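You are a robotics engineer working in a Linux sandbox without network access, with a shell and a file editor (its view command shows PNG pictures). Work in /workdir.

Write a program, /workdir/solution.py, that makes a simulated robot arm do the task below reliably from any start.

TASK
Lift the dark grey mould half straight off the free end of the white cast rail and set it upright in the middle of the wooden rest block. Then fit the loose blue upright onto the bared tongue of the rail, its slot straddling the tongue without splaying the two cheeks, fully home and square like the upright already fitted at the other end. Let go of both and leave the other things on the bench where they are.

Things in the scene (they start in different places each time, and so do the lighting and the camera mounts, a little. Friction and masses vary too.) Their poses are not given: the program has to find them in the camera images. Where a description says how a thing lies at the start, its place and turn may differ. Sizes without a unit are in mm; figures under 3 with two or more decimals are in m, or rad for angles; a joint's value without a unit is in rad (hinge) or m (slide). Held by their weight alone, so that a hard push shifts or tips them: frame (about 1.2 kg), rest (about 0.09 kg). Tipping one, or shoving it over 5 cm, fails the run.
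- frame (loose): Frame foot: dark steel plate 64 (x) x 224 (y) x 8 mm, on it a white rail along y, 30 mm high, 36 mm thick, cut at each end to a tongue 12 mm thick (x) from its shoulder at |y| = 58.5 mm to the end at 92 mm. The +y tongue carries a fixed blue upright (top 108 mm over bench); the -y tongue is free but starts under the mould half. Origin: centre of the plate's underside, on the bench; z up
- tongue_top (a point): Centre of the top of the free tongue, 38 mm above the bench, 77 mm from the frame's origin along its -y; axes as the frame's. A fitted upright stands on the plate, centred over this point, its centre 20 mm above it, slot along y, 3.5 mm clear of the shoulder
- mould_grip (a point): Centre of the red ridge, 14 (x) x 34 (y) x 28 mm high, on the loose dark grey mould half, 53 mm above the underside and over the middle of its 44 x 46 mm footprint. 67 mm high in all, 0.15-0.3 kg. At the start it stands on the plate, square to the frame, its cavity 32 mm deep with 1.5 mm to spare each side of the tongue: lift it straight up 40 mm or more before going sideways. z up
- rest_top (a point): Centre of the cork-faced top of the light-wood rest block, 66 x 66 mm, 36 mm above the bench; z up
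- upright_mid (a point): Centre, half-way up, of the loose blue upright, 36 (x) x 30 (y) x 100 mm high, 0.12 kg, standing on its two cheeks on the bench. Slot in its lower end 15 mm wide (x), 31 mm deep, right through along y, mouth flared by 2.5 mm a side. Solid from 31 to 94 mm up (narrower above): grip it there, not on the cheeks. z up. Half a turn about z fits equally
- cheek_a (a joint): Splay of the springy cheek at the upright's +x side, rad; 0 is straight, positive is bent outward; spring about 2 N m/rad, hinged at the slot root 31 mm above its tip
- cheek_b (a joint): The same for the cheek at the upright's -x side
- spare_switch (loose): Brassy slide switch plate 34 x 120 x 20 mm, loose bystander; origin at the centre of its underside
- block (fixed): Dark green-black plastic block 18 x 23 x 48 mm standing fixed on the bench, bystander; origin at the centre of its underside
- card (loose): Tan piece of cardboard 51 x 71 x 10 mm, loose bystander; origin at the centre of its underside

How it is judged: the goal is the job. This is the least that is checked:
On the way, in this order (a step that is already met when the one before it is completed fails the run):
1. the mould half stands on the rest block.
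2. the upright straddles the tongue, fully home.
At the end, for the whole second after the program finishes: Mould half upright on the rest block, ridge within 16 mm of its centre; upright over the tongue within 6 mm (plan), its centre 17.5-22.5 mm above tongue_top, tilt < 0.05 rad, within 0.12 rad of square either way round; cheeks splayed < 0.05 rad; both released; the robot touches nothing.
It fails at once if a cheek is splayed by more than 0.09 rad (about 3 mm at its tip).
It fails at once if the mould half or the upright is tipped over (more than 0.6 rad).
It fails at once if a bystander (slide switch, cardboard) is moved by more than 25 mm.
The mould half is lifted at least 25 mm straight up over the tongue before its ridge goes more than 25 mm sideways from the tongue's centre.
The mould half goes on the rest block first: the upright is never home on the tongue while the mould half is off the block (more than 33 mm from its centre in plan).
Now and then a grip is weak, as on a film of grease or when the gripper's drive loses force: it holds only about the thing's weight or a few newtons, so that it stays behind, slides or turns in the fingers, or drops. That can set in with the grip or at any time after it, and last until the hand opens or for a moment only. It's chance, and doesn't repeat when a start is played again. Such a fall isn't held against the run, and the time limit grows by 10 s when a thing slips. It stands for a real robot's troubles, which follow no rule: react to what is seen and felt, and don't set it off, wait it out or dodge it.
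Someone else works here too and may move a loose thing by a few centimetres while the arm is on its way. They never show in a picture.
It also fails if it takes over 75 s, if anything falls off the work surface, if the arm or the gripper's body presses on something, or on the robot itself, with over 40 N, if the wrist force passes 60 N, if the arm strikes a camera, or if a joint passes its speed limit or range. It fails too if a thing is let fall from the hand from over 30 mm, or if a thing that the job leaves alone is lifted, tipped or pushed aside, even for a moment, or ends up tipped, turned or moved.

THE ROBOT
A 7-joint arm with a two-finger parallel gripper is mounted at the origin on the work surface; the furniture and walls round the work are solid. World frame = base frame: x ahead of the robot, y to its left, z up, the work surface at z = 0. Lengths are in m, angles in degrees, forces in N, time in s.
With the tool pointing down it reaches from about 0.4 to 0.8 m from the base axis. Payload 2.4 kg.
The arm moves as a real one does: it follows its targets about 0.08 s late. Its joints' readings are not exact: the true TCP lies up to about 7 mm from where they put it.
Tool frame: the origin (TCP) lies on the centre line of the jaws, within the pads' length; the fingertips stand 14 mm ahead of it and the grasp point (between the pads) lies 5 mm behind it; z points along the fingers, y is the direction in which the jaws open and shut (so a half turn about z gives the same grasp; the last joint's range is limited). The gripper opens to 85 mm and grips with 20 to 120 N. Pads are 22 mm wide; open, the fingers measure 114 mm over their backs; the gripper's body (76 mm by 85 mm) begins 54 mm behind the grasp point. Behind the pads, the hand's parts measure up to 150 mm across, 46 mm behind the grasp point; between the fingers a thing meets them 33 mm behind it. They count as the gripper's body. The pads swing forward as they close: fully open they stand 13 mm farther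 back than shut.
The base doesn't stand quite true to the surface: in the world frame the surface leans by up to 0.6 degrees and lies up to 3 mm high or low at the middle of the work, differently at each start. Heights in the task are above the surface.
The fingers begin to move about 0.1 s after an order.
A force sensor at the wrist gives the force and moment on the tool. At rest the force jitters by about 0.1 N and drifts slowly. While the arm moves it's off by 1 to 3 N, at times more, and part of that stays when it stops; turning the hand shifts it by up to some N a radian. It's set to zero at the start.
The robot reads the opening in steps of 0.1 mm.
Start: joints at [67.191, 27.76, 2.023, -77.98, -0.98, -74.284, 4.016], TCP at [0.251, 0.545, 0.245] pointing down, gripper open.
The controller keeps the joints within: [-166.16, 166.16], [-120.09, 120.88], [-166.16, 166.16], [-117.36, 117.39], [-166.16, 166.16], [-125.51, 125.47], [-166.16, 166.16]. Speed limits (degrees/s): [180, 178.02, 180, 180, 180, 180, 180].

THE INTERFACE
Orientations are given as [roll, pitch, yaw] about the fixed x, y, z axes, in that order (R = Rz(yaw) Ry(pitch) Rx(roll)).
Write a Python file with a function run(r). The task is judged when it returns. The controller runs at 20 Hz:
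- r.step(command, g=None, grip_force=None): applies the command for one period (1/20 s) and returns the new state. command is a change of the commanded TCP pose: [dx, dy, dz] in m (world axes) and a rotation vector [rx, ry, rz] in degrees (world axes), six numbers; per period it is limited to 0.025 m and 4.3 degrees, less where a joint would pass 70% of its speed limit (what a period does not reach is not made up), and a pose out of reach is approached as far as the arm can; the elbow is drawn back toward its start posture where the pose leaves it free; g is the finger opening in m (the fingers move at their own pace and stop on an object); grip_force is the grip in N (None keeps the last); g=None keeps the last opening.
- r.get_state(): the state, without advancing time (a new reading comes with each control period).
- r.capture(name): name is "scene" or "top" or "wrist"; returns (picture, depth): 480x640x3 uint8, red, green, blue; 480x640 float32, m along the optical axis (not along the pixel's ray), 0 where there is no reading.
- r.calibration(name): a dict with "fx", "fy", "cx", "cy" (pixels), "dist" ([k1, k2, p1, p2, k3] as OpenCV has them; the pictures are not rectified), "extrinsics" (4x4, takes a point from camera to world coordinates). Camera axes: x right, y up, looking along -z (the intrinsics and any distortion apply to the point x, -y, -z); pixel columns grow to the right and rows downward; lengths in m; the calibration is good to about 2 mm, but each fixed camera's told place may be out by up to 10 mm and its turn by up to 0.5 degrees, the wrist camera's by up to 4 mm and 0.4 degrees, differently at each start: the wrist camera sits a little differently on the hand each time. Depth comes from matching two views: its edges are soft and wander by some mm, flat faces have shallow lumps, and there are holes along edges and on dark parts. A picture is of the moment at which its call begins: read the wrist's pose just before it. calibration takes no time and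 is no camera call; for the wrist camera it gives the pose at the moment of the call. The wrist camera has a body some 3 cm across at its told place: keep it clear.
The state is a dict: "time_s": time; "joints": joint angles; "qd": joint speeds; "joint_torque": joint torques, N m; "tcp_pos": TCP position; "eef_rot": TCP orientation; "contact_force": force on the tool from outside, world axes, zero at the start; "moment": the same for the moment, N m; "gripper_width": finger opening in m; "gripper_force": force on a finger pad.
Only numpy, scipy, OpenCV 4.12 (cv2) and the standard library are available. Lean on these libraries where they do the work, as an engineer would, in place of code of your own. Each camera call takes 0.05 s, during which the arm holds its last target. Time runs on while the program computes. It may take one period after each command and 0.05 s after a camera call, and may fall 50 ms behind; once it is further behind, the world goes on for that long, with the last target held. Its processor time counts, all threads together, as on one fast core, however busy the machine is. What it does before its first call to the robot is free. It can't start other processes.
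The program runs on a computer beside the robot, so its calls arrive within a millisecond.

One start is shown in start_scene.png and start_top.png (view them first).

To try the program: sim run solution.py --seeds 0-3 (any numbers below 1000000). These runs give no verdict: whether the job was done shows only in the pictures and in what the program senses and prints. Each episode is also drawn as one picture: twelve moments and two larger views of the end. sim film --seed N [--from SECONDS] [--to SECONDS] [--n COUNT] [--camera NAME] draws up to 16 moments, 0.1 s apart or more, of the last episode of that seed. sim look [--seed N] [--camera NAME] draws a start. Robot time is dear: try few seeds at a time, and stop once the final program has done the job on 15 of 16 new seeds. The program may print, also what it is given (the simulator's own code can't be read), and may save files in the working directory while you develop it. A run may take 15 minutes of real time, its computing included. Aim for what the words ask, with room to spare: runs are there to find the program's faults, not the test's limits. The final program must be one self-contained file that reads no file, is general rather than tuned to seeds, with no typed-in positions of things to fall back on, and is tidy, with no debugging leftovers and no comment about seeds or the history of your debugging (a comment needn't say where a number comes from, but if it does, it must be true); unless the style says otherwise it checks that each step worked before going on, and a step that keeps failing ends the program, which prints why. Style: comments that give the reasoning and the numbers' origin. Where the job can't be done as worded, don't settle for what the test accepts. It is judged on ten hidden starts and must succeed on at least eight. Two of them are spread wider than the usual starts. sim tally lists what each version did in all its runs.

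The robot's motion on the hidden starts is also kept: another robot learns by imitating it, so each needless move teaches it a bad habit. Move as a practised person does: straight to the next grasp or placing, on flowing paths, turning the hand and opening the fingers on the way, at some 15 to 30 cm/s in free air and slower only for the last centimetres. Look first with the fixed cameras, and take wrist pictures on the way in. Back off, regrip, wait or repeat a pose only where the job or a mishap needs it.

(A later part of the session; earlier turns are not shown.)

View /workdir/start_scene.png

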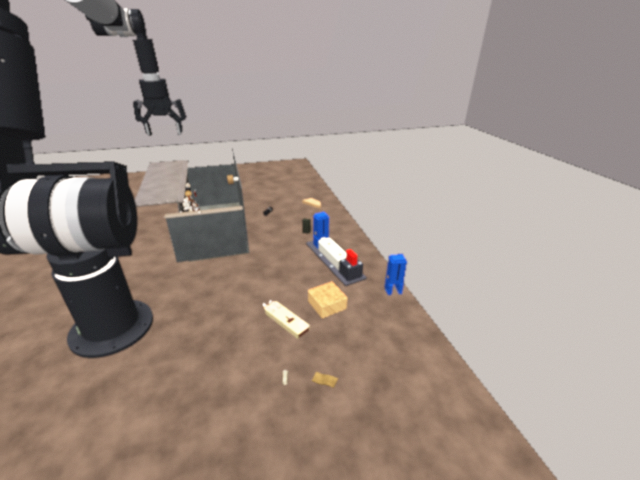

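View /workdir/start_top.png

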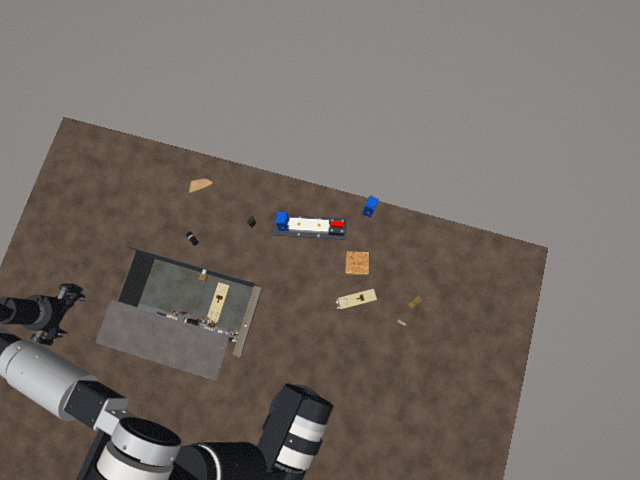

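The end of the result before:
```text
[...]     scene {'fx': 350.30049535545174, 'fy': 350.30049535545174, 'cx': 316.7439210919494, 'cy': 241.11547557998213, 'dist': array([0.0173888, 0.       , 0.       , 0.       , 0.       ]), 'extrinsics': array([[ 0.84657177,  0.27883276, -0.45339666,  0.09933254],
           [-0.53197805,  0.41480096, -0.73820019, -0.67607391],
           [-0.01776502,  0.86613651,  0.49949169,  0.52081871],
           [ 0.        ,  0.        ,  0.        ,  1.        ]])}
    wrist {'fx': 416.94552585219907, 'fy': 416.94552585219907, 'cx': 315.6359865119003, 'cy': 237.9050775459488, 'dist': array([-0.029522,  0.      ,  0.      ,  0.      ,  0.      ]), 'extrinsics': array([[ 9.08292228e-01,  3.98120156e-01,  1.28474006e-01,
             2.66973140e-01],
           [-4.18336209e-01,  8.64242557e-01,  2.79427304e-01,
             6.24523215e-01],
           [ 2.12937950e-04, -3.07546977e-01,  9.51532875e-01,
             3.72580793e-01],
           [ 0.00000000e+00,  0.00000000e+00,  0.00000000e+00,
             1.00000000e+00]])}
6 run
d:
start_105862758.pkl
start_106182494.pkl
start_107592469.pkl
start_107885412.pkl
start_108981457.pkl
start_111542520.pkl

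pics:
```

```bash
cd /workdir; i=0; for k in 108981457 106182494 111542520 107885412 105862758 107592469; do mv d/start_$k.pkl d/s$i.pkl; i=$((i+1)); done
cat > v.py <<'E'
import pickle,cv2,numpy as np
O=[pickle.load(open(f'd/s{i}.pkl','rb')) for i in range(6)]
g=lambda L,n:np.vstack([np.hstack(L[i:i+n]) for i in range(0,len(L),n)])
cv2.imwrite('a.png',g([o['top'][1] for o in O],3)[...,::-1])
cv2.imwrite('b.png',g([o['scene'][1] for o in O],3)[...,::-1])
def cloud(c,d):
    v,u=np.mgrid[:480,:640]
    K=np.array([[c['fx'],0,c['cx']],[0,c['fy'],c['cy']],[0,0,1]])
    p=cv2.undistortPoints(np.stack([u,v],-1).reshape(-1,1,2).astype(float),K,c['dist']).reshape(480,640,2)
    P=np.stack([p[...,0]*d,-p[...,1]*d,-d],-1);E=c['extrinsics']
    return P@E[:3,:3].T+E[:3,3]
o=O[0];L=[]
for n in('top','scene','wrist'):
    z=cloud(o[n][0],o[n][2])[...,2]
    im=cv2.applyColorMap(np.clip((z+.02)/.14*255,0,255).astype('u1'),cv2.COLORMAP_TURBO);im[o[n][2]==0]=0
    L.append(im)
L.append(o['wrist'][1][...,::-1])
cv2.imwrite('c.png',cv2.resize(g(L,2),None,fx=1.5,fy=1.5))
E
python3 v.py
```

View /workdir/a.png

View /workdir/b.png

View /workdir/c.png

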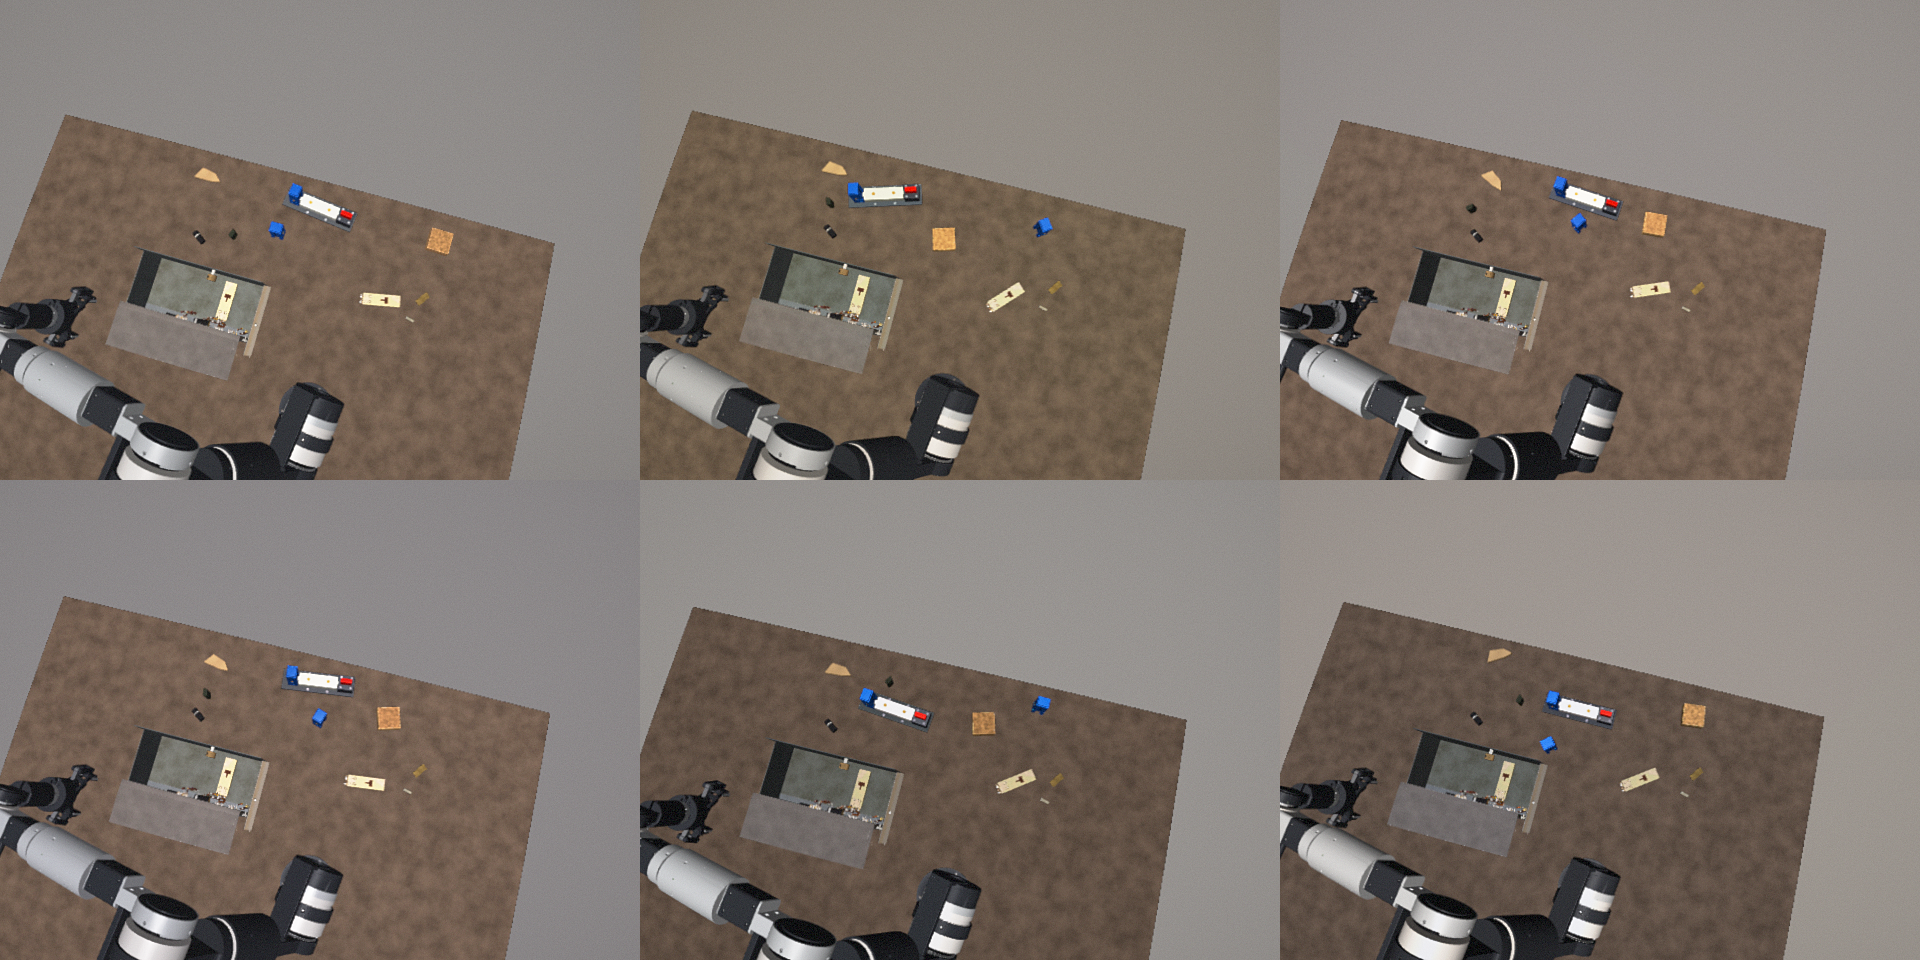

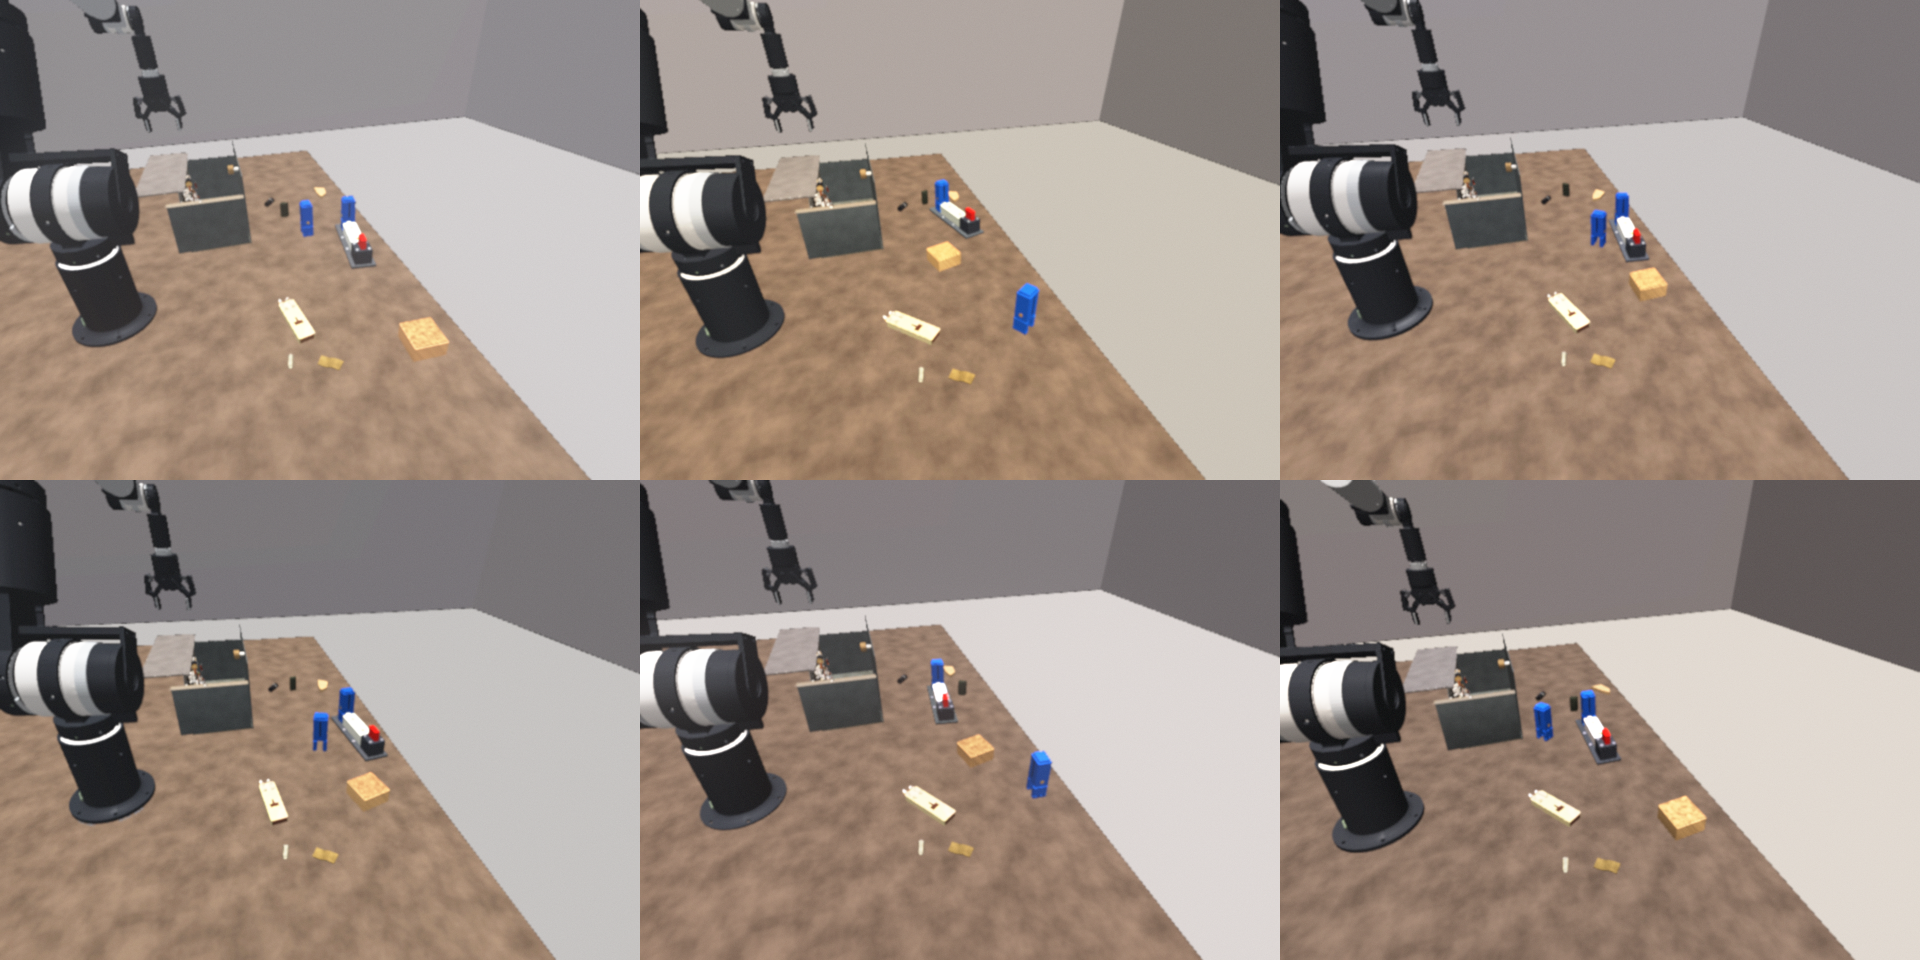

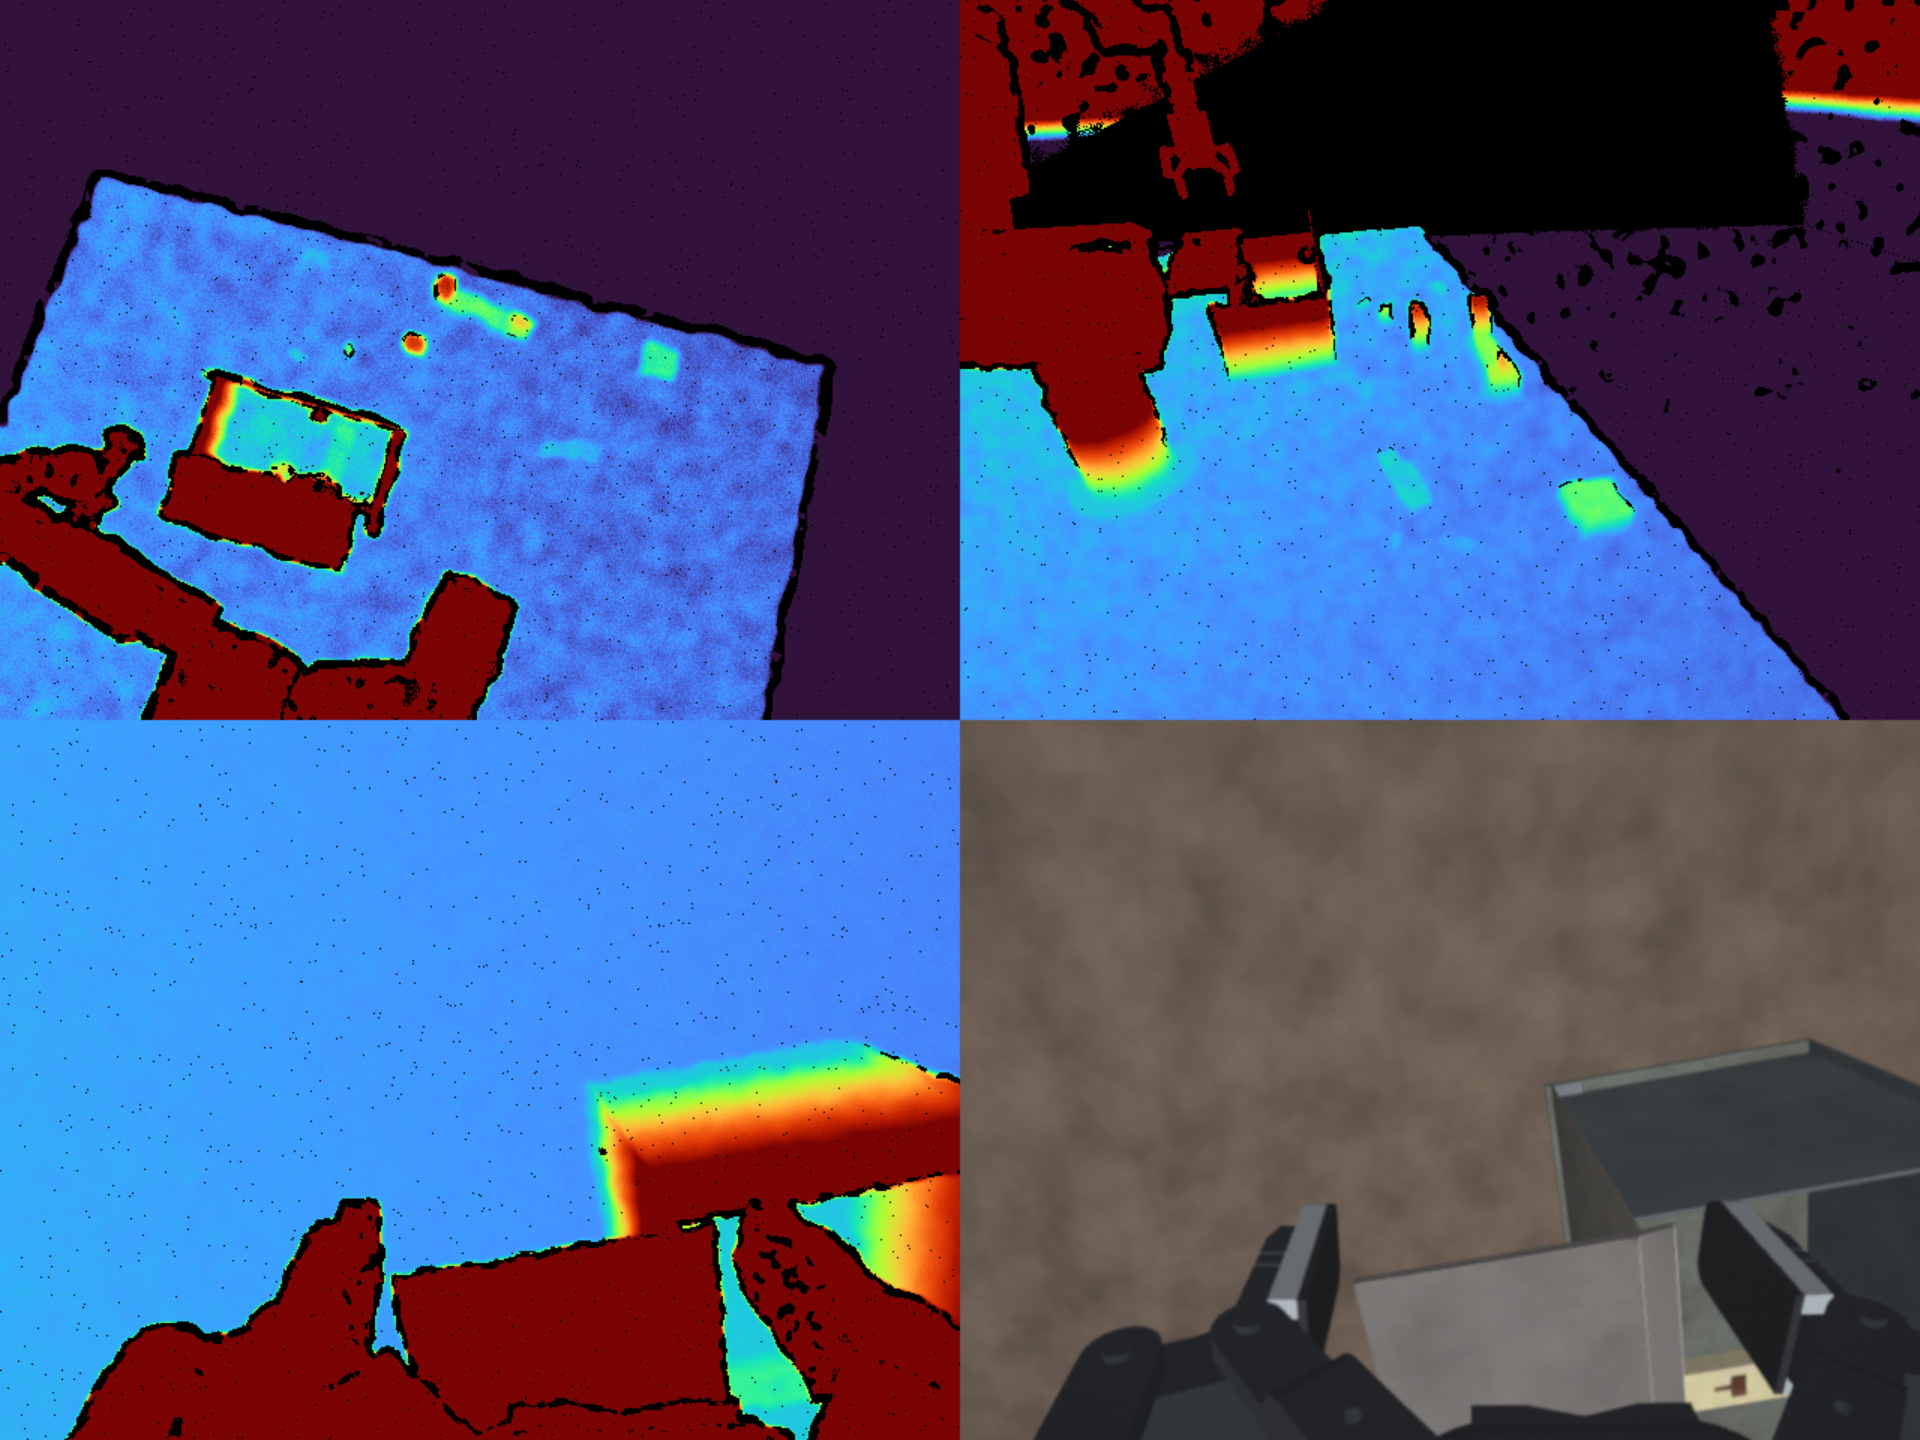

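```bash
cd /workdir; cat > v2.py <<'E'
exec(open('v.py').read().split('o=O[0]')[0])
np.set_printoptions(precision=3,suppress=True)
L=[]
for i,o in enumerate(O):
  for n in ('top','scene'):
    P=cloud(o[n][0],o[n][2]); hsv=cv2.cvtColor(o[n][1],cv2.COLOR_RGB2HSV);h,s,v=cv2.split(hsv); ok=o[n][2]>0
    for nm,m in (('blue',(h>100)&(h<125)&(s>150)&(v>50)),('red',((h<5)|(h>172))&(s>170)&(v>70)),('cork',(h>8)&(h<25)&(s>90)&(v>120)&(P[...,2]>.02))):
        k,lab,st,_=cv2.connectedComponentsWithStats(m.astype('u1'))
        for j in range(1,k):
            if st[j,4]>15 and ((lab==j)&ok).any(): q=P[(lab==j)&ok];print(i,n,nm,st[j,4],np.median(q,0),np.percentile(q[:,2],90).round(3),np.median(hsv[lab==j],0))
    if i==5:
        H=np.zeros((900,900));q=P[ok];q=q[np.argsort(q[:,2])];q=q[q[:,2]<.3]
        for p in q: cv2.circle(H,(int((.6-p[1])*1000),int((.8-p[0])*1000)),2,float(p[2]),-1)
        L.append(cv2.applyColorMap(np.clip(H/.25*255,0,255).astype('u1'),cv2.COLORMAP_TURBO))
        b=q[(q[:,0]>.15)&(q[:,1]>.08)&(q[:,1]<.48)]
        for x in np.arange(.5,.14,-.03):
            print('%.2f'%x,[int(1000*max(b[(abs(b[:,0]-x)<.015)&(abs(b[:,1]-y)<.015),2],default=0)) for y in np.arange(.47,.07,-.03)])
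cv2.imwrite('a.png',np.hstack(L))
cv2.imwrite('b.png',g([cv2.resize(o['top'][1][160:290,190:460],None,fx=3.5,fy=3.5,interpolation=cv2.INTER_CUBIC) for o in O],2)[...,::-1])
E
python3 v2.py
```

View /workdir/a.png

View /workdir/b.png

```text
0 top blue 200 [0.621 0.033 0.096] 0.107 [108.  218.  184.5]
0 top blue 186 [0.515 0.088 0.085] 0.102 [108.  213.  208.5]
0 top red 71 [ 0.565 -0.113  0.063] 0.07 [  1. 232. 239.]
0 top cork 465 [ 0.492 -0.391  0.03 ] 0.035 [ 15. 138. 201.]
0 top cork 41 [0.371 0.247 0.17 ] 0.181 [ 16. 122. 158.]
0 scene blue 221 [0.614 0.029 0.083] 0.111 [112. 164. 166.]
0 scene blue 300 [0.508 0.077 0.065] 0.098 [112. 171. 164.]
0 scene red 66 [ 0.554 -0.124  0.072] 0.077 [  1.  182.5 216.5]
0 scene cork 36 [0.368 0.25  0.191] 0.194 [ 17.  102.5 167.5]
0 scene cork 34 [0.244 0.258 0.174] 0.18 [ 17.  108.5 157. ]
0 scene cork 1301 [ 0.482 -0.402  0.038] 0.04 [ 19. 108. 246.]
1 top blue 232 [0.59  0.251 0.086] 0.104 [108.  219.5 146.5]
1 top blue 199 [ 0.483 -0.285  0.073] 0.091 [108. 209. 201.]
1 top red 73 [0.602 0.095 0.06 ] 0.068 [  2. 245. 243.]
1 top cork 432 [0.46  0.002 0.031] 0.037 [ 17. 148. 226.]
1 top cork 45 [0.36  0.259 0.172] 0.177 [ 17. 130. 158.]
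1 scene blue 270 [0.603 0.233 0.07 ] 0.1 [109. 209. 186.]
1 scene blue 819 [ 0.485 -0.31   0.06 ] 0.094 [109. 211. 174.]
1 scene red 93 [0.612 0.078 0.055] 0.066 [  1. 219. 215.]
1 scene cork 47 [0.37  0.267 0.175] 0.185 [ 17. 121. 191.]
1 scene cork 62 [0.122 0.801 0.022] 0.023 [ 14.  94. 162.]
1 scene cork 43 [0.161 0.758 0.055] 0.099 [ 14.  94. 162.]
1 scene cork 48 [0.245 0.258 0.163] 0.168 [ 17. 129. 180.]
1 scene cork 26 [0.216 0.483 0.021] 0.022 [ 14.   93.5 162.5]
1 scene cork 123 [0.062 0.237 0.026] 0.039 [ 14.  93. 156.]
1 scene cork 473 [ 0.464 -0.024  0.03 ] 0.033 [ 22. 117. 253.]
1 scene cork 111 [-0.118  0.263  0.026] 0.036 [ 14.  93. 159.]
1 scene cork 23 [-0.089  0.139  0.029] 0.037 [ 14.  93. 161.]
1 scene cork 16 [-0.064  0.031  0.026] 0.032 [ 14.   94.  154.5]
2 top blue 197 [0.63  0.063 0.097] 0.117 [109. 208. 189.]
2 top blue 173 [0.523 0.013 0.085] 0.107 [109. 206. 216.]
2 top red 68 [ 0.583 -0.084  0.07 ] 0.075 [  2.  240.  233.5]
2 top cork 155 [0.687 0.281 0.024] 0.028 [ 17. 108. 226.]
2 top cork 480 [ 0.525 -0.214  0.037] 0.043 [ 15. 141. 221.]
2 top cork 36 [0.375 0.25  0.175] 0.186 [ 17.  120.5 164. ]
2 scene blue 269 [0.62  0.062 0.076] 0.099 [111. 210. 160.]
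2 scene blue 396 [0.511 0.011 0.057] 0.091 [111. 211. 157.]
2 scene red 78 [ 0.567 -0.088  0.059] 0.067 [  1.  218.5 179. ]
2 scene cork 33 [0.36  0.262 0.177] 0.181 [ 16. 113. 164.]
2 scene cork 32 [0.238 0.259 0.16 ] 0.167 [ 17.  124.5 162.5]
2 scene cork 570 [ 0.507 -0.215  0.029] 0.032 [ 21. 113. 252.]
3 top blue 188 [0.6   0.027 0.083] 0.103 [109.  205.  201.5]
3 top blue 162 [ 0.477 -0.049  0.085] 0.098 [108.  189.5 227.5]
3 top red 63 [ 0.584 -0.131  0.058] 0.068 [  1. 224. 237.]
3 top cork 441 [ 0.477 -0.259  0.03 ] 0.036 [ 14. 138. 203.]
3 top cork 40 [0.362 0.239 0.166] 0.175 [ 16.  120.  159.5]
3 scene blue 329 [0.593 0.029 0.072] 0.099 [110. 207. 123.]
3 scene blue 383 [ 0.468 -0.048  0.059] 0.089 [110. 207. 126.]
3 scene red 114 [ 0.58  -0.125  0.055] 0.067 [  1. 219. 155.]
3 scene cork 32 [0.362 0.27  0.169] 0.175 [ 17.  112.  179.5]
3 scene cork 30 [0.238 0.258 0.15 ] 0.156 [ 17.  121.5 145. ]
3 scene cork 730 [ 0.467 -0.253  0.027] 0.031 [ 18. 116. 245.]
4 top blue 212 [0.558 0.205 0.081] 0.094 [107.  216.5 188.5]
4 top blue 209 [ 0.523 -0.289  0.061] 0.08 [107. 216. 194.]
4 top red 63 [0.509 0.061 0.048] 0.054 [  1. 222. 249.]
4 top cork 204 [ 0.482 -0.126  0.023] 0.026 [ 15. 140. 171.]
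4 top cork 43 [0.364 0.259 0.165] 0.172 [ 17. 120. 144.]
4 scene blue 176 [0.559 0.198 0.077] 0.104 [112. 166. 144.]
4 scene blue 661 [ 0.521 -0.307  0.067] 0.101 [111. 177. 144.]
4 scene red 34 [0.502 0.047 0.067] 0.072 [  1. 194. 175.]
4 scene cork 36 [0.36  0.253 0.184] 0.189 [ 16.  109.5 174. ]
4 scene cork 42 [0.236 0.261 0.164] 0.17 [ 15. 114. 152.]
4 scene cork 701 [ 0.478 -0.134  0.037] 0.039 [ 16. 121. 236.]
5 top blue 193 [0.531 0.086 0.088] 0.109 [108. 209. 219.]
5 top blue 168 [0.407 0.097 0.084] 0.098 [107. 203. 243.]
5 top red 59 [ 0.498 -0.068  0.062] 0.067 [  1. 218. 248.]
5 top cork 425 [ 0.495 -0.336  0.03 ] 0.035 [ 15. 134. 198.]
5 top cork 38 [0.367 0.253 0.145] 0.177 [ 17. 115. 143.]
0.50 [10, 12, 12, 10, 19, 24, 8, 7, 8, 8, 10, 7, 6, 7]
0.47 [35, 30, 26, 12, 12, 11, 5, 10, 11, 9, 11, 18, 8, 8]
0.44 [111, 141, 118, 97, 44, 44, 4, 9, 10, 3, 10, 15, 78, 77]
0.41 [130, 140, 32, 106, 122, 118, 119, 94, 79, 28, 9, 17, 101, 101]
0.38 [135, 137, 28, 28, 24, 41, 120, 180, 183, 118, 122, 108, 48, 21]
0.35 [141, 118, 24, 27, 23, 24, 33, 173, 35, 31, 125, 120, 149, 5]
0.32 [147, 26, 24, 23, 22, 23, 24, 32, 33, 28, 21, 138, 159, 6]
0.29 [184, 183, 176, 38, 41, 56, 55, 41, 34, 22, 29, 146, 159, 10]
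0.26 [186, 187, 185, 189, 189, 188, 180, 176, 120, 24, 52, 157, 158, 6]
0.23 [188, 188, 186, 188, 190, 191, 190, 187, 183, 174, 80, 154, 10, 10]
0.20 [187, 188, 191, 190, 189, 190, 185, 186, 184, 187, 179, 160, 9, 6]
0.17 [166, 185, 187, 184, 188, 189, 187, 188, 186, 189, 179, 159, 8, 8]
5 scene blue 316 [0.532 0.077 0.075] 0.099 [110. 213. 144.]
5 scene blue 490 [0.4   0.09  0.056] 0.091 [110. 214. 135.]
5 scene red 94 [ 0.493 -0.075  0.058] 0.069 [  1. 218. 212.]
5 scene cork 40 [0.362 0.253 0.18 ] 0.186 [ 17.  111.5 179.5]
5 scene cork 40 [0.242 0.262 0.157] 0.166 [ 16.  129.5 156. ]
5 scene cork 927 [ 0.488 -0.344  0.031] 0.034 [ 21. 106. 250.]
0.50 [6, 6, 1, 3, 12, 14, 4, 2, 6, 5, 2, 2, 9, 10]
0.47 [14, 14, 7, 1, 4, 12, 13, 16, 0, 3, 6, 3, 3, 2]
0.44 [133, 207, 208, 147, 6, 8, 15, 14, 17, 0, 0, 27, 76, 11]
0.41 [148, 156, 209, 204, 200, 161, 87, 35, 16, 6, 75, 89, 98, 97]
0.38 [145, 143, 133, 120, 159, 145, 179, 186, 184, 122, 22, 20, 91, 83]
0.35 [147, 139, 0, 0, 0, 0, 172, 187, 187, 0, 126, 143, 147, -1]
0.32 [147, 27, 0, 0, 0, 0, 0, 0, 0, 0, 0, 147, 152, -2]
0.29 [183, 176, 71, 0, 0, 0, 0, 0, 0, 0, 135, 150, 151, 2]
0.26 [184, 180, 181, 181, 180, 177, 166, 164, 0, 0, 139, 150, 148, 2]
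0.23 [186, 187, 186, 185, 183, 180, 179, 180, 181, 179, 143, 151, 6, 5]
0.20 [183, 184, 184, 184, 184, 181, 182, 182, 181, 182, 183, 156, 3, 4]
0.17 [178, 180, 180, 181, 182, 183, 184, 184, 182, 181, 146, 149, 1, 2]
```

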